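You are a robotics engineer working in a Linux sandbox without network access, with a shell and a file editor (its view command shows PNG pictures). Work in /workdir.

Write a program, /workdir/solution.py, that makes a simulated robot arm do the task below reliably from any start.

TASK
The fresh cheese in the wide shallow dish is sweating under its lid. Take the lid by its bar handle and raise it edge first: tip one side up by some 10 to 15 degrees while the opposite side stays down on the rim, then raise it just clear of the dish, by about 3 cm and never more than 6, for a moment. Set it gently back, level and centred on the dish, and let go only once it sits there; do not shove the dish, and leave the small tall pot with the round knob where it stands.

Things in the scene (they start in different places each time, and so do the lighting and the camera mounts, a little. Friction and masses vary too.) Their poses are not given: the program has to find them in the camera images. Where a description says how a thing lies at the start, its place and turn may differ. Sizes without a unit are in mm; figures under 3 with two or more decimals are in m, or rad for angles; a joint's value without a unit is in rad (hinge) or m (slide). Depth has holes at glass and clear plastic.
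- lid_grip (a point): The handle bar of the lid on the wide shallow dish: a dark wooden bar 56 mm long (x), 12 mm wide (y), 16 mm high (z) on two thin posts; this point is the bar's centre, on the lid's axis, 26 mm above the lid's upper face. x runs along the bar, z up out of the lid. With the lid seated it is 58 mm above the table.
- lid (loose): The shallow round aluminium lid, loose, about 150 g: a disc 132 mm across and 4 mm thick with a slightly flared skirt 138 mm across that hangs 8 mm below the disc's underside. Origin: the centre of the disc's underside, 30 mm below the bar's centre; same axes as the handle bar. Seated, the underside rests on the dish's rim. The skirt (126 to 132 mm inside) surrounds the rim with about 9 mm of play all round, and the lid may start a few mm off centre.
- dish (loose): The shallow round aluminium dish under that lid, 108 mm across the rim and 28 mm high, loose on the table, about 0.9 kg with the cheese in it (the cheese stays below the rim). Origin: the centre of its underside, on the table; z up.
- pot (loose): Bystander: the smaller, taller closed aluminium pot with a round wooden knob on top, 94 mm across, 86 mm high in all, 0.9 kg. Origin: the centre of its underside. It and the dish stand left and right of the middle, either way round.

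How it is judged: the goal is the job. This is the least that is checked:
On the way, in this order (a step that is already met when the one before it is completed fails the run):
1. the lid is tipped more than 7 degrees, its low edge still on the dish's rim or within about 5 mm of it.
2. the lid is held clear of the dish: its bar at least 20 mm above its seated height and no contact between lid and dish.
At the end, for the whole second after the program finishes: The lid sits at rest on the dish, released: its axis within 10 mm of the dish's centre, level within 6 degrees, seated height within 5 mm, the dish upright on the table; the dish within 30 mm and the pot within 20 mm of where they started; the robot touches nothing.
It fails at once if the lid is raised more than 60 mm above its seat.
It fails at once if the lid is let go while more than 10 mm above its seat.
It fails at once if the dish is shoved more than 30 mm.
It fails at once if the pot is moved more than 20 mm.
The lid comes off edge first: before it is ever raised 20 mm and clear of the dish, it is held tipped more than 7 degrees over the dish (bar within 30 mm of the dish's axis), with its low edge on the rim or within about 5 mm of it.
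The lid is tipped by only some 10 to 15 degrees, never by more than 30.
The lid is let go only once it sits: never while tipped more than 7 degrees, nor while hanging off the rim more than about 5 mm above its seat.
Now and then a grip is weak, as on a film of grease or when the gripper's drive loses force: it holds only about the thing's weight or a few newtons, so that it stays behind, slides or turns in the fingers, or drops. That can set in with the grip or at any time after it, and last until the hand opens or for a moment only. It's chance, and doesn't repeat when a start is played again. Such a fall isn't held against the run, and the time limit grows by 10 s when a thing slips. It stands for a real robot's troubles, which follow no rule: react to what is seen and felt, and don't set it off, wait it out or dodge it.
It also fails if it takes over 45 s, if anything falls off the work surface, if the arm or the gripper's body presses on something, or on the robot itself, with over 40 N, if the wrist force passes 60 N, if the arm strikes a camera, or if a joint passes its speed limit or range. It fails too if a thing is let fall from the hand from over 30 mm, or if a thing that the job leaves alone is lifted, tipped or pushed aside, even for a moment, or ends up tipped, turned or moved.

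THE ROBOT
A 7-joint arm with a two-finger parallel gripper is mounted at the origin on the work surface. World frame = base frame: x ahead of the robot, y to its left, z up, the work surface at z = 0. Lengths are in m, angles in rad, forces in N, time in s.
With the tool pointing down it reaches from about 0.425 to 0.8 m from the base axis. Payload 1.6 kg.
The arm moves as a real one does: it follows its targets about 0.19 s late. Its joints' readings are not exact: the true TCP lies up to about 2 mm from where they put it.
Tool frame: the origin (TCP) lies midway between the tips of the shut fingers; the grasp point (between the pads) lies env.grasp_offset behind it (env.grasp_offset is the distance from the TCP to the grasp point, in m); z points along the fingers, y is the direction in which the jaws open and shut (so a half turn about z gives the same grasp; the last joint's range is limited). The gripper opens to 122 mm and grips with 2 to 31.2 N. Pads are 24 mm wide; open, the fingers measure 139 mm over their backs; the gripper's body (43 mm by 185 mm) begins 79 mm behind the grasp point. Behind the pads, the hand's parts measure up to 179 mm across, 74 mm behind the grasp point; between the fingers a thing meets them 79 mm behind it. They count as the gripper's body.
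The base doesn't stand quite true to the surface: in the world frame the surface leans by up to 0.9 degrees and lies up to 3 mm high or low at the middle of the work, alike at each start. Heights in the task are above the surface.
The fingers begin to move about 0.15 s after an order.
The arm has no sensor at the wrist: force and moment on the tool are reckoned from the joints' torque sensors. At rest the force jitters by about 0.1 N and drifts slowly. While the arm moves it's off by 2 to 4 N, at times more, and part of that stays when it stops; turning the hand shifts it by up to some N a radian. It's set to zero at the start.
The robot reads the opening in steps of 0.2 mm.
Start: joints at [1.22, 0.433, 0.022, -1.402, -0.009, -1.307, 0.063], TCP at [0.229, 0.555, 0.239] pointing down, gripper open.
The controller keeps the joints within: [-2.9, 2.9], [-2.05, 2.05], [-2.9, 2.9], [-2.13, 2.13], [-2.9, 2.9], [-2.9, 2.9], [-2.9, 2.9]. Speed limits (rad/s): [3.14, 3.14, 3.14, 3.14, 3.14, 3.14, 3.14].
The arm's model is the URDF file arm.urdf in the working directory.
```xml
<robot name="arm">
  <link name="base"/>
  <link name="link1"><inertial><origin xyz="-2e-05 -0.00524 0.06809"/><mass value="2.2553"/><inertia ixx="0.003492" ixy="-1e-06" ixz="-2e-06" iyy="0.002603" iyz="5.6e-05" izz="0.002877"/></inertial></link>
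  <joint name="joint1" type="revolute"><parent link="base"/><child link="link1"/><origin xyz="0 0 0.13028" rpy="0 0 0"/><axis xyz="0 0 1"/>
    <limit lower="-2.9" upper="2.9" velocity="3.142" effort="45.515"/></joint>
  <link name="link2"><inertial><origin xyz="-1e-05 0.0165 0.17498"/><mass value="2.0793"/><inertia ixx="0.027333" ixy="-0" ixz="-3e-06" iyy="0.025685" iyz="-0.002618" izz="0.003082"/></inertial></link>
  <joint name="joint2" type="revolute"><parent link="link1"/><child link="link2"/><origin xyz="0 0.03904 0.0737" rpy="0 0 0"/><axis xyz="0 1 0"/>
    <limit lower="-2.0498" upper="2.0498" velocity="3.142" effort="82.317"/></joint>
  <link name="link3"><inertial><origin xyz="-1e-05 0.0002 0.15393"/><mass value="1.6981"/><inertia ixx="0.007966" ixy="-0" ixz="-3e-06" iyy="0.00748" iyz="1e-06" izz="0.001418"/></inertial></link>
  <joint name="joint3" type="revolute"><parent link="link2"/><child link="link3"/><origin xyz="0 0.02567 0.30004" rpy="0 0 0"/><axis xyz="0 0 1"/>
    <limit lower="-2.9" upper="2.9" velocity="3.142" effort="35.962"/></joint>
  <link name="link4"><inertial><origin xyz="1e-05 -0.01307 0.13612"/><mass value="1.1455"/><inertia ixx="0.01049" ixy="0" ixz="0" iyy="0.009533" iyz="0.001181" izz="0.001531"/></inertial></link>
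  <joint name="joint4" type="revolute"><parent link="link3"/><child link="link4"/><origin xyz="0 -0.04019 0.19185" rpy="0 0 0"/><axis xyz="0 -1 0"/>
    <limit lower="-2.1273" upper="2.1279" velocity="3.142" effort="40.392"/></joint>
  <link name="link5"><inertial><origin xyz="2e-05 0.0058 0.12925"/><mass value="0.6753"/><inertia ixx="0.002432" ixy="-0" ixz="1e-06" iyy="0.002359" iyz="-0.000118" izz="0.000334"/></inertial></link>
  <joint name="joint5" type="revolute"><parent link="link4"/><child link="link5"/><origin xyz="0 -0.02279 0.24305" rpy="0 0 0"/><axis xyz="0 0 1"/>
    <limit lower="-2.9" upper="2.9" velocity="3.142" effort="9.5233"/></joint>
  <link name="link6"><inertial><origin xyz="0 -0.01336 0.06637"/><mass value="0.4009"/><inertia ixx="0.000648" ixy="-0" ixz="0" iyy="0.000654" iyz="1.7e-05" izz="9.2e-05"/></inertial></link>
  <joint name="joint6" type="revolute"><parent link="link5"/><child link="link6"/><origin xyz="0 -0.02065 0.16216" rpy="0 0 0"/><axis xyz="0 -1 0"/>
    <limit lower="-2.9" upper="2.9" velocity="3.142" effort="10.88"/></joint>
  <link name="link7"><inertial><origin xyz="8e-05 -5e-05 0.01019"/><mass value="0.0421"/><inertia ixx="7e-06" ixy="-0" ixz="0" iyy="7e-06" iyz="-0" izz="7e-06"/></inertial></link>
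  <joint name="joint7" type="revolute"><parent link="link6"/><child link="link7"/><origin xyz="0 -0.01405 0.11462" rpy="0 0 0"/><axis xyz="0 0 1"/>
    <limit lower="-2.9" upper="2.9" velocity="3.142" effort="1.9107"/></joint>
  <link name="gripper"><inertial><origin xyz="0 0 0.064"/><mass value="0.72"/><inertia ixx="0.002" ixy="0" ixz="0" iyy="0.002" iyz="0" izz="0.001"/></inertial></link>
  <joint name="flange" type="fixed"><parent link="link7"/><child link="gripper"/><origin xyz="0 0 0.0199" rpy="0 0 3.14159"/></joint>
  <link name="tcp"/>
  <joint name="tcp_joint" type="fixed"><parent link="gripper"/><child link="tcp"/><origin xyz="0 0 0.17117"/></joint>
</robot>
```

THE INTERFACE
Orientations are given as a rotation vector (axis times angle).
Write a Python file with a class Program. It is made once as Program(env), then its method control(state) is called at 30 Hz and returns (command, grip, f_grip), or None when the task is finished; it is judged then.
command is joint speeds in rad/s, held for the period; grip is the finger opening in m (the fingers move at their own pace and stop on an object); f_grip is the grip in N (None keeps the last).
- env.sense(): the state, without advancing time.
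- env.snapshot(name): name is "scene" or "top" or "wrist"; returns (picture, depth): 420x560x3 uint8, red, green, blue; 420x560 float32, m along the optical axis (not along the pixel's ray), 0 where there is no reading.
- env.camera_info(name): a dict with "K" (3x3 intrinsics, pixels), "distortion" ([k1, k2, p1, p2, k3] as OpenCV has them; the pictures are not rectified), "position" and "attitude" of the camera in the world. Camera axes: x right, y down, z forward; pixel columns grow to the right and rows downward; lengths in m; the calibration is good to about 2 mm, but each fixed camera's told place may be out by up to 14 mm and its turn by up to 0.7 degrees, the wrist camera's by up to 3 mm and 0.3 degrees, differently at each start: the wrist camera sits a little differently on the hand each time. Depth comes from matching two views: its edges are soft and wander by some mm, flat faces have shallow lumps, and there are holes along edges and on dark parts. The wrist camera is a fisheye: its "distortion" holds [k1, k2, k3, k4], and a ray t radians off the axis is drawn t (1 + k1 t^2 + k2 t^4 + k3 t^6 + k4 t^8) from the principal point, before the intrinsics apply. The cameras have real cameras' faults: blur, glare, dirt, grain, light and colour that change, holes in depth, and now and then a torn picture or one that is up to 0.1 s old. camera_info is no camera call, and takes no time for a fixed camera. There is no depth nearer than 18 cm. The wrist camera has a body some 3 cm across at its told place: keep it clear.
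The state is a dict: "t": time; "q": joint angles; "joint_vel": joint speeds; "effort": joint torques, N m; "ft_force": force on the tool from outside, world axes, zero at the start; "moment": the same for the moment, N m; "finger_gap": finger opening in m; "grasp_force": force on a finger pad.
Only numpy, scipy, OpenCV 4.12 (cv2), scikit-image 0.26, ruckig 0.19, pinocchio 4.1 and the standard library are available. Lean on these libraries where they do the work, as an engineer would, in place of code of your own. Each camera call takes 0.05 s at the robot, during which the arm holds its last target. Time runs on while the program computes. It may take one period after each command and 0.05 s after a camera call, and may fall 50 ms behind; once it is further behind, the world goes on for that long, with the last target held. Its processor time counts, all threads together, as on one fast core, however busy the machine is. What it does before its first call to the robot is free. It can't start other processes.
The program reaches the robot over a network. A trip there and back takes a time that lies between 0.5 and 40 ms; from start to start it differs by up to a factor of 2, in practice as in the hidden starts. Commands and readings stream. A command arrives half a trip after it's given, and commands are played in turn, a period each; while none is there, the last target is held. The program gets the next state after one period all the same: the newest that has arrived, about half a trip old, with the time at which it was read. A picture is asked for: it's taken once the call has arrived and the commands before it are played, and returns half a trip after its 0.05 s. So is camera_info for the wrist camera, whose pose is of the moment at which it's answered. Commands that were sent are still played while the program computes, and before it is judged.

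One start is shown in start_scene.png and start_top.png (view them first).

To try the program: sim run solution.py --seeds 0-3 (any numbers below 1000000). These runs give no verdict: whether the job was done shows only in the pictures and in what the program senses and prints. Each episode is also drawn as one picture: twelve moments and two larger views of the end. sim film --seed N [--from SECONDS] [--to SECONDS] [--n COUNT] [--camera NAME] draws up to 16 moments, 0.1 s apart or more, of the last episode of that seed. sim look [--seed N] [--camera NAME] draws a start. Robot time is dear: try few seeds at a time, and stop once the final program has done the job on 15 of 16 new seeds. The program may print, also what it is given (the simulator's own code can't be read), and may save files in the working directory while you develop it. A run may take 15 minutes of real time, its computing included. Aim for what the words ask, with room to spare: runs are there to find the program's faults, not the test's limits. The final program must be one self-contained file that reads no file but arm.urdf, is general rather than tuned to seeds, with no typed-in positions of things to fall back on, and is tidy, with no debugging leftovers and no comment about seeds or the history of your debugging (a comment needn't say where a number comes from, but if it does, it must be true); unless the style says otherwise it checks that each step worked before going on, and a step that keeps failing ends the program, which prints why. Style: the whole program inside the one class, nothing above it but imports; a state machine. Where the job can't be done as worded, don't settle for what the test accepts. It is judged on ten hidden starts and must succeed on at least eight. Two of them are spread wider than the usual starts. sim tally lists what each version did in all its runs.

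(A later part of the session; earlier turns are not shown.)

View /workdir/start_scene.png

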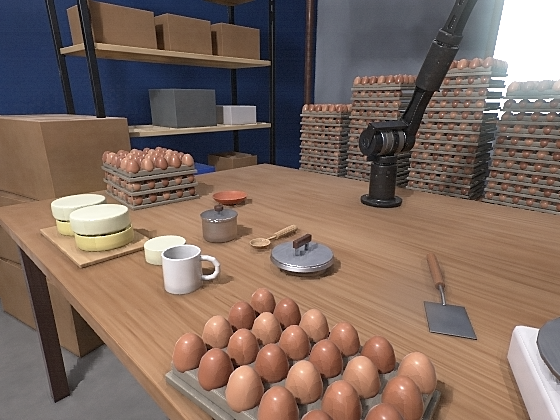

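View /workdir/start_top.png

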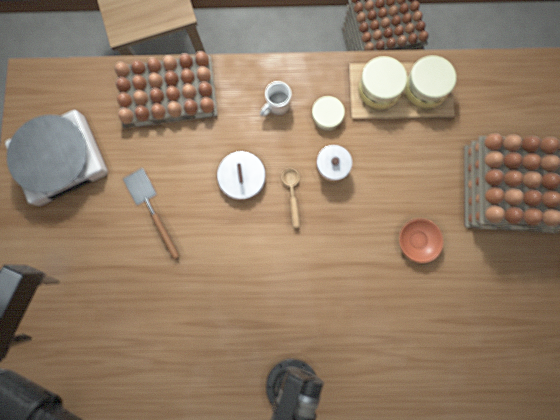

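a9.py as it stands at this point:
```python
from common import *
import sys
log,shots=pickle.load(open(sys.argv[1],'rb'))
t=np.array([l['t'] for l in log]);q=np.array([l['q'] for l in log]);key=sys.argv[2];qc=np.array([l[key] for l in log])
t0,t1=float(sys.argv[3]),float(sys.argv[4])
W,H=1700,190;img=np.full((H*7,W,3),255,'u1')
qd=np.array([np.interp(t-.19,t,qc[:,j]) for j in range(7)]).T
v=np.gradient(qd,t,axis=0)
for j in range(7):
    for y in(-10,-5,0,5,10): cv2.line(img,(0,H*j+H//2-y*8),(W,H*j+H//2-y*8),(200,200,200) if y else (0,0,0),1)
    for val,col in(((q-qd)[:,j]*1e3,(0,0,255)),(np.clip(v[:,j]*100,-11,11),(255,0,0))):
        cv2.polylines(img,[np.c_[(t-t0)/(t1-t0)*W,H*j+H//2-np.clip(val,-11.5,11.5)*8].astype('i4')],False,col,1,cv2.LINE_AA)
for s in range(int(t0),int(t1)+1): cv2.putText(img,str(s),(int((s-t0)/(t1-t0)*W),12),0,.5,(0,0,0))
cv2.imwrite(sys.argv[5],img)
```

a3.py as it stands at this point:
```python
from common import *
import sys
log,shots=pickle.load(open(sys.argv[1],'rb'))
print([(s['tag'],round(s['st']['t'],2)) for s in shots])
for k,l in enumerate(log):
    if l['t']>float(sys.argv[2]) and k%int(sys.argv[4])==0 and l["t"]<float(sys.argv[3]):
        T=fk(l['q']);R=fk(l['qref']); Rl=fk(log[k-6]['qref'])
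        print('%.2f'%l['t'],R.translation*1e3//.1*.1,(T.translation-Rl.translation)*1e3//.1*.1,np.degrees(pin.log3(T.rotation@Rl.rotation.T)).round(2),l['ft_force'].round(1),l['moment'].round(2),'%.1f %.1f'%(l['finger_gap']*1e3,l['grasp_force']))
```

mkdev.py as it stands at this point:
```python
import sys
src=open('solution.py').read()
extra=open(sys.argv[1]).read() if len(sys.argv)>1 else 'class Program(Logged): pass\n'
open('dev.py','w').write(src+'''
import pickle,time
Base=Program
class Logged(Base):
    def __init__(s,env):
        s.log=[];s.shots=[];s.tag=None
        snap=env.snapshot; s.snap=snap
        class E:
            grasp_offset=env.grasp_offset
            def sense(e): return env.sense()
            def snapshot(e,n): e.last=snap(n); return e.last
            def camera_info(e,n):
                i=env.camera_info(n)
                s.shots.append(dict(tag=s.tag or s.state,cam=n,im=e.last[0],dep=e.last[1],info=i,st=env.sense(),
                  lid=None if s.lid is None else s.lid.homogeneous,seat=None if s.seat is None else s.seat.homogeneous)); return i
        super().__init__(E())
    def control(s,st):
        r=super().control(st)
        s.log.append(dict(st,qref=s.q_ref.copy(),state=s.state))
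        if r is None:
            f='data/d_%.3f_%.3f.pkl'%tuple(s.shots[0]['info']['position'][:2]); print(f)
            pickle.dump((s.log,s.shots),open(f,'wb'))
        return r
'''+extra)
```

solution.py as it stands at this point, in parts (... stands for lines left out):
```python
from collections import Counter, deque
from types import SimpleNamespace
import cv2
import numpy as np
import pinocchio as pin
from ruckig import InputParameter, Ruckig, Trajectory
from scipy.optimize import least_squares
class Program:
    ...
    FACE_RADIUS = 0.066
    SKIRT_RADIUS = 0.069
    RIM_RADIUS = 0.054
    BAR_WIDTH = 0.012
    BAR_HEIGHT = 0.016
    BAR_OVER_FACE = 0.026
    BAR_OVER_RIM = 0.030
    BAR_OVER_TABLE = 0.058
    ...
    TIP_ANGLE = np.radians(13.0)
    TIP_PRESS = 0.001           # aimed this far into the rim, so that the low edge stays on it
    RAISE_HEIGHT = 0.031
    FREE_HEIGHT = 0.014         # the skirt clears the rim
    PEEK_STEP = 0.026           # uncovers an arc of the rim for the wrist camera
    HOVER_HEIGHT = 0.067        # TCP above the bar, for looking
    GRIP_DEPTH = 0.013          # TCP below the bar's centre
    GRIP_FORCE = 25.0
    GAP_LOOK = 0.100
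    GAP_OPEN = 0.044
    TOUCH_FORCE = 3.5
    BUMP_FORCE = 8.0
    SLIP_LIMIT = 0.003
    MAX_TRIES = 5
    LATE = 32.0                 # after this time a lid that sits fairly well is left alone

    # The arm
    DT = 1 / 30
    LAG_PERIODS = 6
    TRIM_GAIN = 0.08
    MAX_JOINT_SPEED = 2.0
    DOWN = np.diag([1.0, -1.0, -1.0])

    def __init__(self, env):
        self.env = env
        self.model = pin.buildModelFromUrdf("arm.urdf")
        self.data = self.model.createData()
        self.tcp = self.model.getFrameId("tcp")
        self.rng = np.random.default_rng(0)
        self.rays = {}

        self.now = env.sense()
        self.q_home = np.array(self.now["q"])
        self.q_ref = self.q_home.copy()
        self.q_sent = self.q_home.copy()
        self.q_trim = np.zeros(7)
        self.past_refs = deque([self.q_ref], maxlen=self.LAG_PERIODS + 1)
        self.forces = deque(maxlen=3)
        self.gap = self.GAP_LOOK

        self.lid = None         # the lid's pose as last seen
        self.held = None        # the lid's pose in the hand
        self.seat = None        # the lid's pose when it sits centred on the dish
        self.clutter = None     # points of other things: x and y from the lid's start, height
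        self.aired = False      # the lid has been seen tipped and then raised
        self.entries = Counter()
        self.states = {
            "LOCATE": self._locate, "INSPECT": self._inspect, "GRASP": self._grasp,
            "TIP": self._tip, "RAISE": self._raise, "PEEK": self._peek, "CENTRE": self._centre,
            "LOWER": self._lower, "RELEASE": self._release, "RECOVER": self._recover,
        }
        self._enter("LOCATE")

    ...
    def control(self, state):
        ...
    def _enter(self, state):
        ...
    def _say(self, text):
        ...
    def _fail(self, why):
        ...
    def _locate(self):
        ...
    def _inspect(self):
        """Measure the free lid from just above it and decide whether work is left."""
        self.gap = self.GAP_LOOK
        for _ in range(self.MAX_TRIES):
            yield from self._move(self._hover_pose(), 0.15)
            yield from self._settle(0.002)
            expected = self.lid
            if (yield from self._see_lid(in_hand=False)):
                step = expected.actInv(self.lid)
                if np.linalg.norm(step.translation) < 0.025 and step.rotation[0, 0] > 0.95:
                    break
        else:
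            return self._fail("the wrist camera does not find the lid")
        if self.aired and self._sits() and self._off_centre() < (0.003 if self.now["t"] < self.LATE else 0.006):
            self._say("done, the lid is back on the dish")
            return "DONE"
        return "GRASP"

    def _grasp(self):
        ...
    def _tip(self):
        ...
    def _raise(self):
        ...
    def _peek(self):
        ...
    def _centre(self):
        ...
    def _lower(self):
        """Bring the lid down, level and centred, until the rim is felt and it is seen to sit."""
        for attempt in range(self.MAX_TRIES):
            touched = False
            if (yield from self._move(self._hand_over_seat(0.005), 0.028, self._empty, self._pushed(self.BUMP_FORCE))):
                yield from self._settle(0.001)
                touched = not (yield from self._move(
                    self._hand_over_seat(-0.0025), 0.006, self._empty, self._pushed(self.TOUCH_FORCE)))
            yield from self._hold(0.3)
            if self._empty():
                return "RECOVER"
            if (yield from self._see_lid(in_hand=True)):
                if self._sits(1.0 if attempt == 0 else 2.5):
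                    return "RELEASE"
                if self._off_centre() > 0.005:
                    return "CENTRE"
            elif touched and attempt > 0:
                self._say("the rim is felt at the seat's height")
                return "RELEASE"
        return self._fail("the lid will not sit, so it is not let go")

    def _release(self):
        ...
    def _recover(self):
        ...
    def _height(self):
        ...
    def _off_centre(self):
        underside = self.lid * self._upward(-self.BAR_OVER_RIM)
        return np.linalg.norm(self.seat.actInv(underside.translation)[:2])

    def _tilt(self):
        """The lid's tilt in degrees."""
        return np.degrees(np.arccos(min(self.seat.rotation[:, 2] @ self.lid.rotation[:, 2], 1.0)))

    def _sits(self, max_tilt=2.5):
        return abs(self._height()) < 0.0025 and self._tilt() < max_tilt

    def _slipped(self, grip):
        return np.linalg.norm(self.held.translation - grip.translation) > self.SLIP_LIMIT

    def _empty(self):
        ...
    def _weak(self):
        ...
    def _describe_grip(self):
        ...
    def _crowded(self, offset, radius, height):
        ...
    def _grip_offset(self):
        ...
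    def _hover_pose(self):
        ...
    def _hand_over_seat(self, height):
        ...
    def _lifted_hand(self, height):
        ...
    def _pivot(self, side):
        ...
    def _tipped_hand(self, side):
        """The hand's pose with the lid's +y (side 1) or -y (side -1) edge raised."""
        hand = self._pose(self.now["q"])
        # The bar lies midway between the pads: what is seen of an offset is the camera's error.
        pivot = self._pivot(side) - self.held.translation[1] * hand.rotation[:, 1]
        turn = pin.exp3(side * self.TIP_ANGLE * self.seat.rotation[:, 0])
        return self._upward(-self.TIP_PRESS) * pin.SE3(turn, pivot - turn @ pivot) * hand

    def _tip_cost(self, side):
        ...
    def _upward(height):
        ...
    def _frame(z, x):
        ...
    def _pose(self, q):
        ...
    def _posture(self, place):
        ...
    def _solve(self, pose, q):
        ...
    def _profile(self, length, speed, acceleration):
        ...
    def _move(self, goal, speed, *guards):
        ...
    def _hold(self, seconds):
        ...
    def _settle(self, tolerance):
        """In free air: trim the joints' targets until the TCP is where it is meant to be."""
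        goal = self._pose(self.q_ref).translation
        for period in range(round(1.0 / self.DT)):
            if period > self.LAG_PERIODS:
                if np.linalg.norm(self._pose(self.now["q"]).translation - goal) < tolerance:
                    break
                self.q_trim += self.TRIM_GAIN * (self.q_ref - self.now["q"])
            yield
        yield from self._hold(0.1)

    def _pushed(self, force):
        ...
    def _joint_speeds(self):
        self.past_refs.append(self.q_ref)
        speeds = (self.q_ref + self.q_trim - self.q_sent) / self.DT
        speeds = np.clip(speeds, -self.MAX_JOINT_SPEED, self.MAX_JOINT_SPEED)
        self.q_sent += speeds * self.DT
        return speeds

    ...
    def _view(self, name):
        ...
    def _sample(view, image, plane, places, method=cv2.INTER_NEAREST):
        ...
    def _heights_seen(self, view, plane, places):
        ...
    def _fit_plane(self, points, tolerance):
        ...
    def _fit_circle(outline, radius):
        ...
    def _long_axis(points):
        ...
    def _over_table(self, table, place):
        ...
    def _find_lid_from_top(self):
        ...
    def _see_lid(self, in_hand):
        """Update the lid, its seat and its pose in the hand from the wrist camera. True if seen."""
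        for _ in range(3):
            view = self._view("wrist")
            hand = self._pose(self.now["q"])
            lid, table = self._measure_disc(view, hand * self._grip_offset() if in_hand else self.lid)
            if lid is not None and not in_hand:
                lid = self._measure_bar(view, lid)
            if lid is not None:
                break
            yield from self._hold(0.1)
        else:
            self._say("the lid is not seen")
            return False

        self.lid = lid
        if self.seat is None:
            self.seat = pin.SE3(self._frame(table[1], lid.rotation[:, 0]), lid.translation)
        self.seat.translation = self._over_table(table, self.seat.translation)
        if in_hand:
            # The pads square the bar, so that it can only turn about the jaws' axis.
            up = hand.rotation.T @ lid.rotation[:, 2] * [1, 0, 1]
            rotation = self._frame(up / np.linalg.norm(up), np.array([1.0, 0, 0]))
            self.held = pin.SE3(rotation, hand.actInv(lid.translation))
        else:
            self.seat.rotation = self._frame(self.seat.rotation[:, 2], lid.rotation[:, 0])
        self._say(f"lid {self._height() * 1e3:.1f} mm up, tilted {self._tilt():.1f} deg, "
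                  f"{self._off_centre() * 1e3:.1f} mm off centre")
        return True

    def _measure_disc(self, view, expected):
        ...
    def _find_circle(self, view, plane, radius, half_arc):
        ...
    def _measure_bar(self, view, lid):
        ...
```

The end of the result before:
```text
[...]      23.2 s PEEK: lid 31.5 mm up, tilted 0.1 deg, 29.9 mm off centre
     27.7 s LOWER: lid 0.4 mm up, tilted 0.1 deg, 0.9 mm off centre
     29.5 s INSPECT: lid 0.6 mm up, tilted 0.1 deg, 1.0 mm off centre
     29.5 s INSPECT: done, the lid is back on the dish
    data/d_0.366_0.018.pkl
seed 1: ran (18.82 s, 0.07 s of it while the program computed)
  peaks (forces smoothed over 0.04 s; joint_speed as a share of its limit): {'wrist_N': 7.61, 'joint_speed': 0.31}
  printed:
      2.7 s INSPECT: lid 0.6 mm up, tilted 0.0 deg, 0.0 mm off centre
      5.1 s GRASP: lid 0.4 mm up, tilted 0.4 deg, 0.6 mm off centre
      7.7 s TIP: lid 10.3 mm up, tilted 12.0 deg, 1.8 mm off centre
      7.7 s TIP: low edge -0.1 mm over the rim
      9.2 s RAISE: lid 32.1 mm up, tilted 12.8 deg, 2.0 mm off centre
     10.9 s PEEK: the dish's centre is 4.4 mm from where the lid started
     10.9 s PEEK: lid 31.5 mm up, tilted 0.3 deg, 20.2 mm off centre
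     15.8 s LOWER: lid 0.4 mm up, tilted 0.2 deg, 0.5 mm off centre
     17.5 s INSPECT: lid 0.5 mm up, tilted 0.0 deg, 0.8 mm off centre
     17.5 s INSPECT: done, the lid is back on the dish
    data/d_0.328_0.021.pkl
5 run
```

```bash
cd /workdir; python a9.py data/d_0.369_0.004.pkl qref 2 22 m2.png; python a3.py data/d_0.369_0.004.pkl 4.4 13.2 5; sim film --seed 12 --from 5.8 --to 17.5 --n 16
```

View /workdir/m2.png

```text
[('LOCATE', 0.05), ('INSPECT', 3.22), ('GRASP', 5.58), ('TIP', 8.2), ('RECOVER', 8.85), ('LOWER', 13.07), ('INSPECT', 14.87), ('GRASP', 17.29), ('TIP', 19.91), ('RAISE', 21.4), ('PEEK', 23.09), ('PEEK', 23.15), ('LOWER', 27.7), ('INSPECT', 29.46)]
4.52 [540.2  42.6  44.9] [-0.8 -0.8 -1.4] [ 0.01  0.29 -0.27] [0.5 0.8 1.4] [-0.16  0.04  0.02] 44.1 0.0
4.68 [540.2  42.6  44.9] [-0.7 -0.8 -2.2] [ 0.01  0.26 -0.21] [-0.2  1.3  0.6] [-0.08 -0.08 -0.12] 44.1 0.0
4.85 [540.2  42.6  44.9] [-0.7 -0.7 -2.5] [ 0.02  0.25 -0.18] [-0.5  1.3  0.5] [-0.03 -0.13 -0.17] 44.1 0.0
5.02 [540.2  42.6  44.9] [-0.8 -0.8 -2.6] [ 0.02  0.26 -0.17] [-0.4  1.6  0.3] [-0.05 -0.11 -0.18] 43.3 0.0
5.18 [540.2  42.6  44.9] [-0.8 -0.8 -2.7] [ 0.02  0.27 -0.17] [-0.6  1.4  0.4] [-0.03 -0.12 -0.21] 16.4 0.0
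5.35 [540.2  42.6  44.9] [-0.6 -0.8 -2.7] [ 0.    0.24 -0.26] [-0.2  1.3  0.6] [-0.1  -0.08 -0.13] 12.0 25.0
5.52 [540.2  42.6  44.9] [-0.6 -0.8 -2.7] [ 0.    0.24 -0.26] [-0.1  1.5  0.9] [-0.15 -0.07 -0.1 ] 12.0 25.0
5.74 [540.2  42.5  45. ] [-0.7 -0.8 -2.7] [ 0.    0.24 -0.26] [-0.4  1.4  1. ] [-0.16 -0.08 -0.15] 12.0 25.0
5.91 [540.2  42.2  45.5] [-0.7 -0.9 -2.7] [ 0.02  0.23 -0.15] [0.3 2.1 1.1] [-0.11 -0.09 -0.07] 12.0 25.0
6.08 [540.4  41.8  46.4] [-0.9 -0.8 -2.9] [ 0.02  0.11 -0.03] [0.9 2.  3.4] [-0.21 -0.1   0.01] 12.0 25.0
6.24 [540.5  41.3  47.2] [-1.  -0.7 -2.8] [-0.03  0.17  0.12] [-0.3  3.6  4.3] [-0.32 -0.16 -0.21] 12.0 25.0
6.41 [540.6  40.8  48.1] [-0.8 -0.6 -2.7] [-0.05  0.17  0.05] [-0.2  3.6  5.9] [-0.46 -0.07 -0.17] 12.0 25.0
6.58 [540.8  40.3  48.9] [-0.5 -0.9 -2.5] [-0.07  0.13  0.04] [0.7 2.4 6.7] [-0.44  0.02  0.04] 12.0 25.0
6.74 [540.9  39.7  49.7] [-0.2 -1.1 -2.4] [-0.07  0.09  0.03] [-0.   2.5  6.3] [-0.39 -0.12 -0.1 ] 12.0 25.0
6.91 [541.1  39.2  50.6] [ 0.  -1.4 -2.2] [-0.09  0.05  0.03] [0.3 2.5 6.3] [-0.37 -0.11 -0.08] 12.0 25.1
7.08 [541.2  38.6  51.4] [ 0.4 -3.5 -2.5] [-0.44 -0.05  0.49] [0.9 1.8 4.8] [-0.27 -0.21 -0.03] 12.0 25.0
7.24 [541.4  38.   52.1] [ 0.5 -3.5 -2.3] [-0.42 -0.07  0.45] [1.  2.6 6.2] [-0.37 -0.15  0.03] 12.0 25.0
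7.41 [541.5  37.5  52.8] [ 0.7 -3.8 -2.2] [-0.44 -0.11  0.43] [0.3 2.2 7.6] [-0.63 -0.16 -0.15] 12.0 25.0
7.58 [541.6  37.3  53. ] [ 0.9 -4.1 -2.2] [-0.5  -0.16  0.4 ] [-0.8  1.4  6.6] [-0.37 -0.31 -0.3 ] 12.0 25.1
7.74 [541.6  37.3  53.1] [ 1.  -4.7 -2.2] [-0.47 -0.18  0.35] [0.9 1.6 6.3] [-0.34 -0.21 -0.04] 12.0 25.0
7.91 [541.6  37.3  53.1] [ 1.1 -5.2 -2.2] [-0.38 -0.15  0.31] [0.5 1.8 5.9] [-0.32 -0.3  -0.15] 12.0 25.0
8.07 [541.6  37.3  53.1] [ 1.1 -5.2 -2.2] [-0.36 -0.13  0.31] [0.5 1.7 5.9] [-0.37 -0.27 -0.15] 12.0 25.0
8.30 [541.6  37.3  53.3] [ 1.1 -5.2 -2.2] [-0.35 -0.13  0.31] [0.6 1.8 6. ] [-0.37 -0.29 -0.15] 12.0 25.0
8.47 [541.6  37.3  55.7] [ 1.1 -5.3 -2.3] [-0.35 -0.12  0.32] [0.7 1.9 5.7] [-0.41 -0.31 -0.17] 12.0 25.0
8.63 [541.6  37.3  58.4] [-1.4 -5.1 -4.6] [-0.26  0.37  0.06] [-0.6  1.2  2.2] [-0.61 -0.12 -0.14] 12.0 12.3
8.80 [541.6  37.3  58.4] [-2.9 -4.9 -7.6] [-0.14  0.69 -0.18] [-0.9  0.9  1. ] [-0.42 -0.21 -0.3 ] 12.0 11.2
9.02 [541.5  37.4  58.2] [-2.5 -3.8 -6.7] [-0.06  0.83 -0.84] [0.9 0.9 0.4] [-0.39 -0.05  0.04] 12.0 11.2
9.18 [541.2  37.8  57.1] [-1.9 -1.5 -4.6] [ 0.04  0.6  -0.51] [-0.   0.1 -0.6] [-0.15 -0.1  -0.01] 12.0 25.0
9.35 [540.8  38.5  55.5] [ 1.6  1.  -2.1] [ 0.16  0.12 -0.15] [ 0.9  1.4 -1.6] [-0.03 -0.1   0.08] 12.0 25.0
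9.52 [540.3  39.1  53.7] [ 1.   4.1 -1.7] [ 0.47  0.17 -0.02] [ 0.3  1.5 -1.3] [-0.12 -0.13 -0.07] 12.0 25.0
9.68 [539.9  39.6  51.9] [-0.3  4.1 -2.2] [0.48 0.28 0.02] [0.7 2.1 0.3] [-0.4  -0.03 -0.03] 12.0 25.0
9.85 [539.4  40.1  50.1] [-0.7  1.  -2.5] [ 0.29  0.33 -0.16] [-0.3  2.4  0.7] [-0.5  -0.05 -0.2 ] 12.0 25.0
10.02 [539.1  40.5  48.3] [-0.8  0.1 -2.6] [ 0.23  0.33 -0.18] [-0.3  2.   0.4] [-0.4  -0.05 -0.18] 12.0 25.0
10.18 [538.8  40.7  47.2] [-0.9 -0.2 -2.6] [ 0.26  0.35 -0.18] [ 0.3  1.7 -0.5] [-0.17 -0.04 -0.04] 12.0 25.0
10.35 [538.8  40.7  46.9] [-0.8 -0.2 -2.4] [ 0.28  0.34 -0.16] [ 0.5  2.5 -0.3] [-0.28  0.02 -0.01] 12.0 25.0
10.52 [538.8  40.7  46.9] [-0.7 -0.6 -2.3] [ 0.15  0.28 -0.18] [ 0.1  2.6 -0.7] [-0.21 -0.08 -0.12] 12.0 25.0
10.68 [538.8  40.7  46.9] [-0.7 -0.9 -2.4] [ 0.04  0.24 -0.2 ] [ 0.2  2.4 -0.8] [-0.19 -0.06 -0.12] 12.0 25.0
10.85 [538.8  40.7  46.9] [-0.7 -0.9 -2.4] [ 0.01  0.23 -0.17] [ 0.3  2.1 -0.2] [-0.24 -0.02 -0.07] 12.0 25.0
11.02 [538.8  40.7  46.9] [-0.7 -0.5 -2.3] [-0.    0.23 -0.11] [-0.2  1.9  0.3] [-0.33 -0.02 -0.15] 12.0 25.0
11.18 [538.8  40.7  46.9] [-0.4 -0.1 -1.1] [-0.    0.11 -0.06] [ 0.2  2.  -0.7] [-0.12 -0.05 -0.09] 12.0 25.0
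11.35 [538.8  40.7  46.9] [-0.1  0.  -0.3] [-0.    0.01 -0.04] [ 0.1  1.8 -1.1] [-0.06 -0.08 -0.13] 12.0 25.0
11.52 [538.8  40.7  46.7] [-0.1  0.   0. ] [-0.   -0.01 -0.02] [ 0.2  1.6 -0.9] [-0.09 -0.06 -0.07] 12.0 25.0
11.68 [538.8  40.7  46. ] [-0.1  0.1  0.1] [ 0.   -0.01  0.  ] [ 0.3  1.5 -0.9] [-0.06 -0.05 -0.06] 12.0 25.0
11.85 [538.7  40.7  45. ] [0.3 0.1 0.7] [ 0.01 -0.07  0.01] [ 0.   1.2 -0.5] [-0.11 -0.08 -0.09] 12.0 25.0
12.02 [538.7  40.7  44. ] [0.4 0.1 1.4] [ 0.01 -0.14  0.03] [ 0.2  1.9 -0.5] [-0.18 -0.04 -0.1 ] 12.0 25.0
12.18 [538.7  40.8  43. ] [0.6 0.2 2.1] [ 0.03 -0.21  0.04] [ 0.3  1.8 -0.5] [-0.16 -0.03 -0.06] 12.0 25.0
12.35 [538.7  40.8  42. ] [0.8 0.3 2.8] [ 0.03 -0.29  0.05] [ 0.8  1.2 -0.6] [-0.07  0.01  0.05] 12.0 25.0
12.52 [538.7  40.8  41. ] [ 0.6 -0.1  2.3] [ 0.01 -0.23  0.02] [ 0.3  1.7 -0.1] [-0.22 -0.01 -0.06] 12.0 25.0
12.68 [538.7  40.8  40.1] [ 0.9 -0.2  1.8] [-0.   -0.21  0.21] [0.4 1.9 3. ] [-0.24 -0.02  0.01] 12.0 25.0
12.85 [538.7  40.8  41.2] [ 1.  -0.3  2.7] [-0.01 -0.18  0.28] [0.2 1.6 7. ] [-0.23  0.06  0.02] 12.0 25.0
13.02 [538.7  40.8  41.2] [ 1.  -0.3  1.7] [-0.01 -0.18  0.28] [0.2 1.7 6.8] [-0.22  0.02  0.04] 12.0 25.0
picture: /workdir/pics/part_0_12.png
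```

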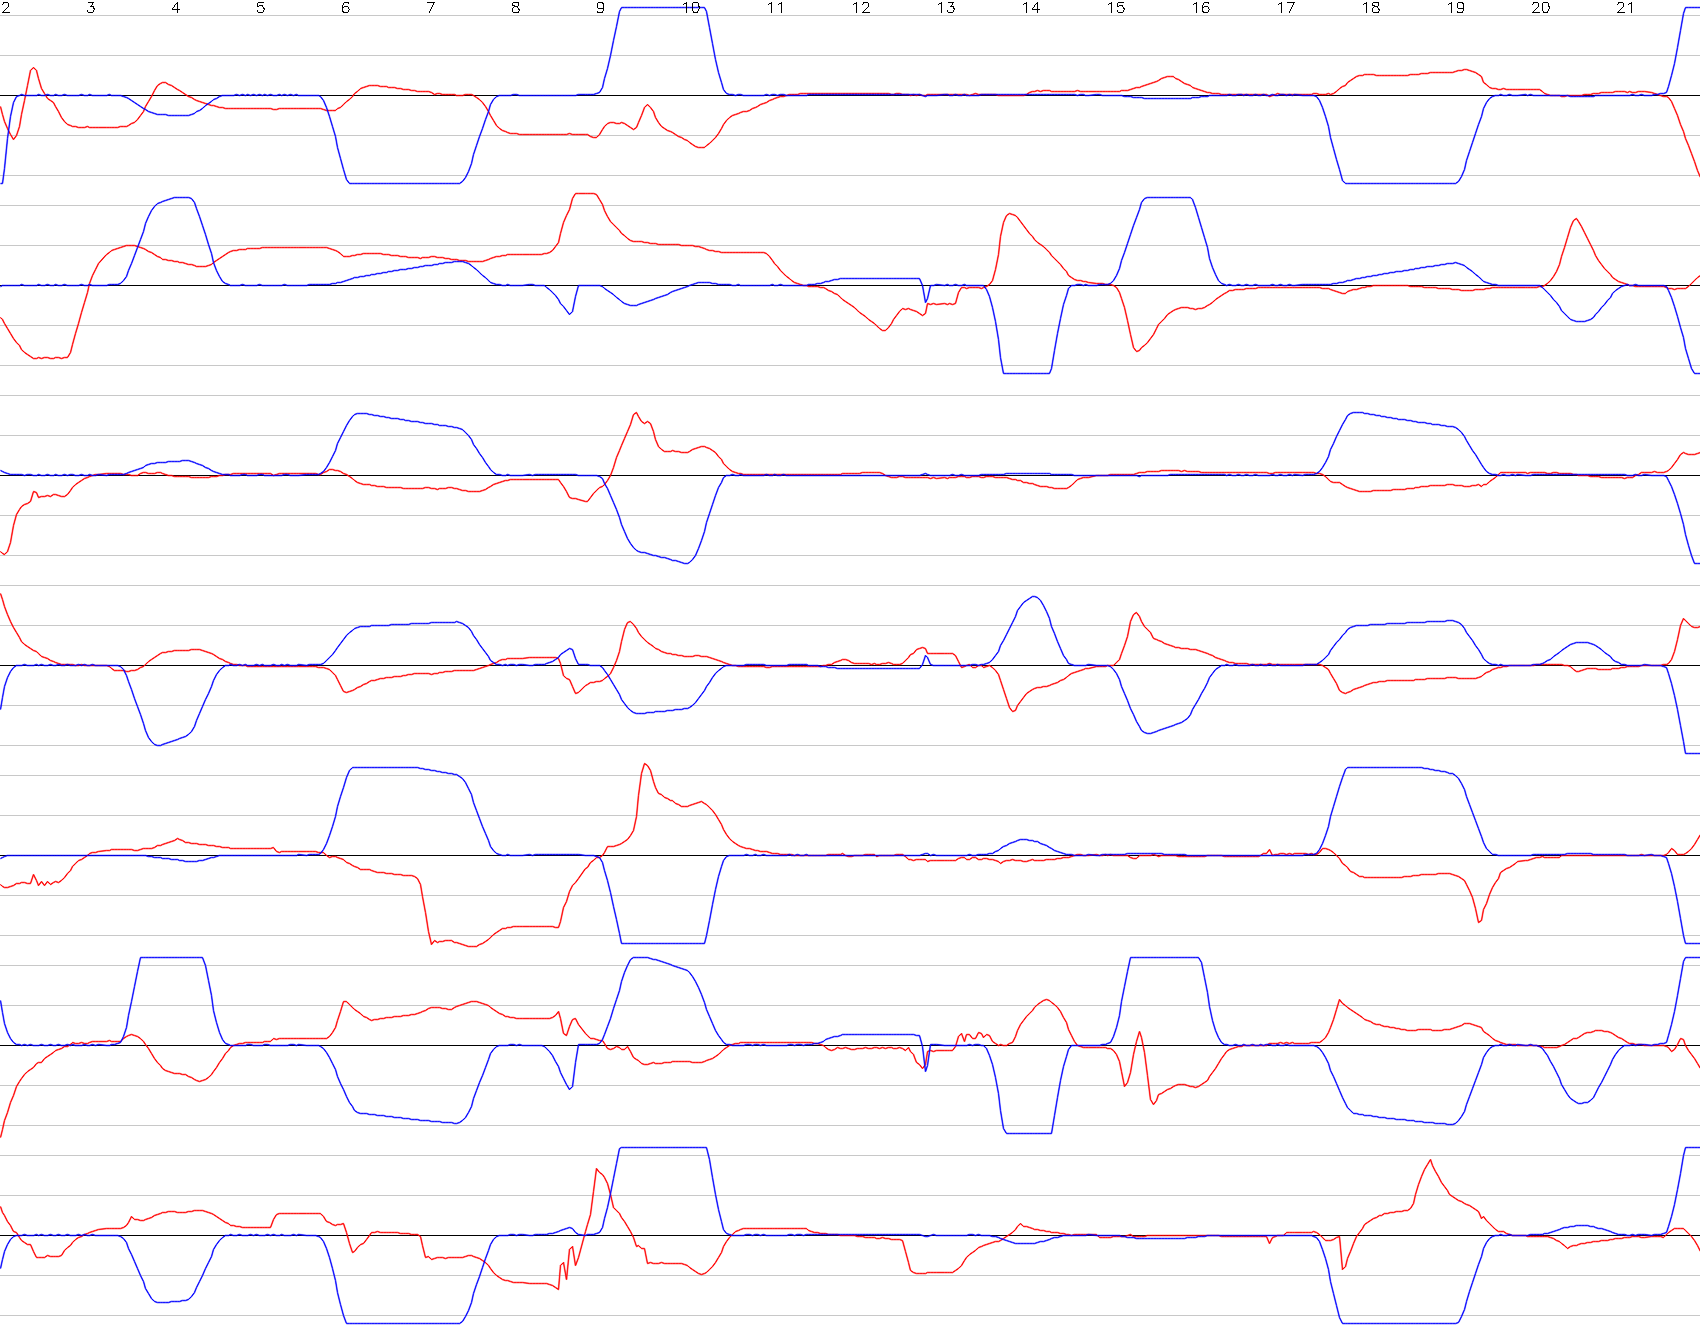

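```bash
cd /workdir; python - <<'E'
s=open('solution.py').read()
def R(a,b):
    global s
    assert s.count(a)==1,a
    s=s.replace(a,b)
R("LAG_PERIODS = 6\n    TRIM_GAIN = 0.08","LAG_PERIODS = 7\n    TRIM_GAIN = 0.25")
R("        self.past_refs = deque([self.q_ref], maxlen=self.LAG_PERIODS + 1)\n",
  "        self.past_refs = deque([self.q_ref], maxlen=self.LAG_PERIODS)\n        self.past_sent = deque([self.q_sent], maxlen=self.LAG_PERIODS)\n")
R('''        for period in range(round(1.0 / self.DT)):
            if period > self.LAG_PERIODS:
                if np.linalg.norm(self._pose(self.now["q"]).translation - goal) < tolerance:
                    break
                self.q_trim += self.TRIM_GAIN * (self.q_ref - self.now["q"])
            yield
        yield from self._hold(0.1)
''','''        yield from self._hold(self.LAG_PERIODS * self.DT)
        for _ in range(round(0.7 / self.DT)):
            shortfall = self.past_sent[0] - self.now["q"]
            self.q_trim += self.TRIM_GAIN * (shortfall - self.q_trim)
            yield
            if np.linalg.norm(self._pose(self.now["q"]).translation - goal) < tolerance:
                break
        yield from self._hold(0.1)
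''')
R('''        self.past_refs.append(self.q_ref)
        speeds''','''        speeds''')
R('''        self.q_sent += speeds * self.DT
''','''        self.q_sent = self.q_sent + speeds * self.DT
        self.past_refs.append(self.q_ref)
        self.past_sent.append(self.q_sent)
''')
R('''        hand = self._pose(self.now["q"])
        # The bar lies''','''        hand = self._pose(self.q_ref)
        # The bar lies''')
R("self._settle(0.002)","self._settle(0.0015)")
R("self._hand_over_seat(-0.0025), 0.006","self._hand_over_seat(-0.004), 0.007")
R("self._hand_over_seat(0.005), 0.028","self._hand_over_seat(0.0045), 0.028")
R("self._sits(1.0 if attempt == 0 else 2.5)","self._sits(0.5 if attempt == 0 else 1.0)")
R('''    def _sits(self, max_tilt=2.5):
        return abs(self._height()) < 0.0025 and self._tilt() < max_tilt''','''    def _sits(self, leeway=1.0):
        return abs(self._height()) < 0.003 * leeway and self._tilt() < 2.5 * leeway''')
open('solution.py','w').write(s)
E
python mkdev.py; sim run dev.py --seeds 14-17 | grep -v drawn
```

View /workdir/pics/part_0_12.png

```text
seed 14: ran (19.1 s, 0.07 s of it while the program computed)
  peaks (forces smoothed over 0.04 s; joint_speed as a share of its limit): {'wrist_N': 5.11, 'joint_speed': 0.32}
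  printed:
      3.0 s INSPECT: lid 0.5 mm up, tilted 0.1 deg, 0.0 mm off centre
      5.4 s GRASP: lid 0.4 mm up, tilted 0.2 deg, 2.4 mm off centre
      8.0 s TIP: lid 11.0 mm up, tilted 12.5 deg, 0.5 mm off centre
      8.0 s TIP: low edge -0.2 mm over the rim
      9.5 s RAISE: lid 30.7 mm up, tilted 13.0 deg, 1.0 mm off centre
     11.2 s PEEK: the dish's centre is 1.3 mm from where the lid started
     11.3 s PEEK: lid 31.2 mm up, tilted 0.0 deg, 25.9 mm off centre
     16.0 s LOWER: lid 0.4 mm up, tilted 0.1 deg, 1.0 mm off centre
     17.8 s INSPECT: lid 0.5 mm up, tilted 0.1 deg, 1.1 mm off centre
     17.8 s INSPECT: done, the lid is back on the dish
    data/d_0.362_0.025.pkl
seed 15: ran (20.27 s, 0.07 s of it while the program computed)
  peaks (forces smoothed over 0.04 s; joint_speed as a share of its limit): {'wrist_N': 6.04, 'joint_speed': 0.31}
  printed:
      2.9 s INSPECT: lid 0.7 mm up, tilted 0.0 deg, 0.0 mm off centre
      5.3 s GRASP: lid 0.7 mm up, tilted 0.1 deg, 1.5 mm off centre
      7.9 s TIP: lid 11.3 mm up, tilted 13.0 deg, 0.7 mm off centre
      7.9 s TIP: low edge -0.2 mm over the rim
      9.4 s RAISE: lid 31.1 mm up, tilted 13.2 deg, 0.4 mm off centre
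     11.1 s PEEK: the dish's centre is 4.2 mm from where the lid started
     11.2 s PEEK: lid 29.3 mm up, tilted 0.4 deg, 30.7 mm off centre
     16.4 s LOWER: lid 0.6 mm up, tilted 0.1 deg, 0.9 mm off centre
     19.0 s INSPECT: lid 0.8 mm up, tilted 0.1 deg, 0.5 mm off centre
     19.0 s INSPECT: done, the lid is back on the dish
    data/d_0.344_0.021.pkl
seed 16: ran (19.85 s, 0.08 s of it while the program computed)
  peaks (forces smoothed over 0.04 s; joint_speed as a share of its limit): {'wrist_N': 6.56, 'joint_speed': 0.32}
  printed:
      3.4 s INSPECT: lid 0.5 mm up, tilted 0.0 deg, 0.0 mm off centre
      5.8 s GRASP: lid 0.4 mm up, tilted 0.0 deg, 0.7 mm off centre
      8.5 s TIP: lid 10.5 mm up, tilted 12.8 deg, 1.8 mm off centre
      8.5 s TIP: low edge -0.6 mm over the rim
     10.0 s RAISE: lid 30.7 mm up, tilted 13.1 deg, 1.2 mm off centre
     11.7 s PEEK: the dish's centre is 2.9 mm from where the lid started
     11.7 s PEEK: lid 30.7 mm up, tilted 0.2 deg, 27.5 mm off centre
     16.7 s LOWER: lid 0.3 mm up, tilted 0.0 deg, 0.9 mm off centre
     18.6 s INSPECT: lid 0.4 mm up, tilted 0.1 deg, 0.9 mm off centre
     18.6 s INSPECT: done, the lid is back on the dish
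    data/d_0.337_-0.005.pkl
seed 17: ran (18.8 s, 0.12 s of it while the program computed)
  peaks (forces smoothed over 0.04 s; joint_speed as a share of its limit): {'wrist_N': 8.4, 'joint_speed': 0.32}
  printed:
      3.1 s INSPECT: lid 0.7 mm up, tilted 0.0 deg, 0.0 mm off centre
      5.5 s GRASP: lid 0.6 mm up, tilted 0.1 deg, 0.7 mm off centre
      8.1 s TIP: lid 10.9 mm up, tilted 12.9 deg, 2.3 mm off centre
      8.1 s TIP: low edge -0.2 mm over the rim
      9.6 s RAISE: lid 31.1 mm up, tilted 12.9 deg, 2.0 mm off centre
     11.3 s PEEK: the dish's centre is 4.7 mm from where the lid started
     11.4 s PEEK: lid 30.6 mm up, tilted 0.1 deg, 29.4 mm off centre
     15.6 s LOWER: lid 0.6 mm up, tilted 0.2 deg, 0.9 mm off centre
     17.4 s INSPECT: lid 0.7 mm up, tilted 0.1 deg, 1.0 mm off centre
     17.4 s INSPECT: done, the lid is back on the dish
    data/d_0.365_0.033.pkl
4 run
```

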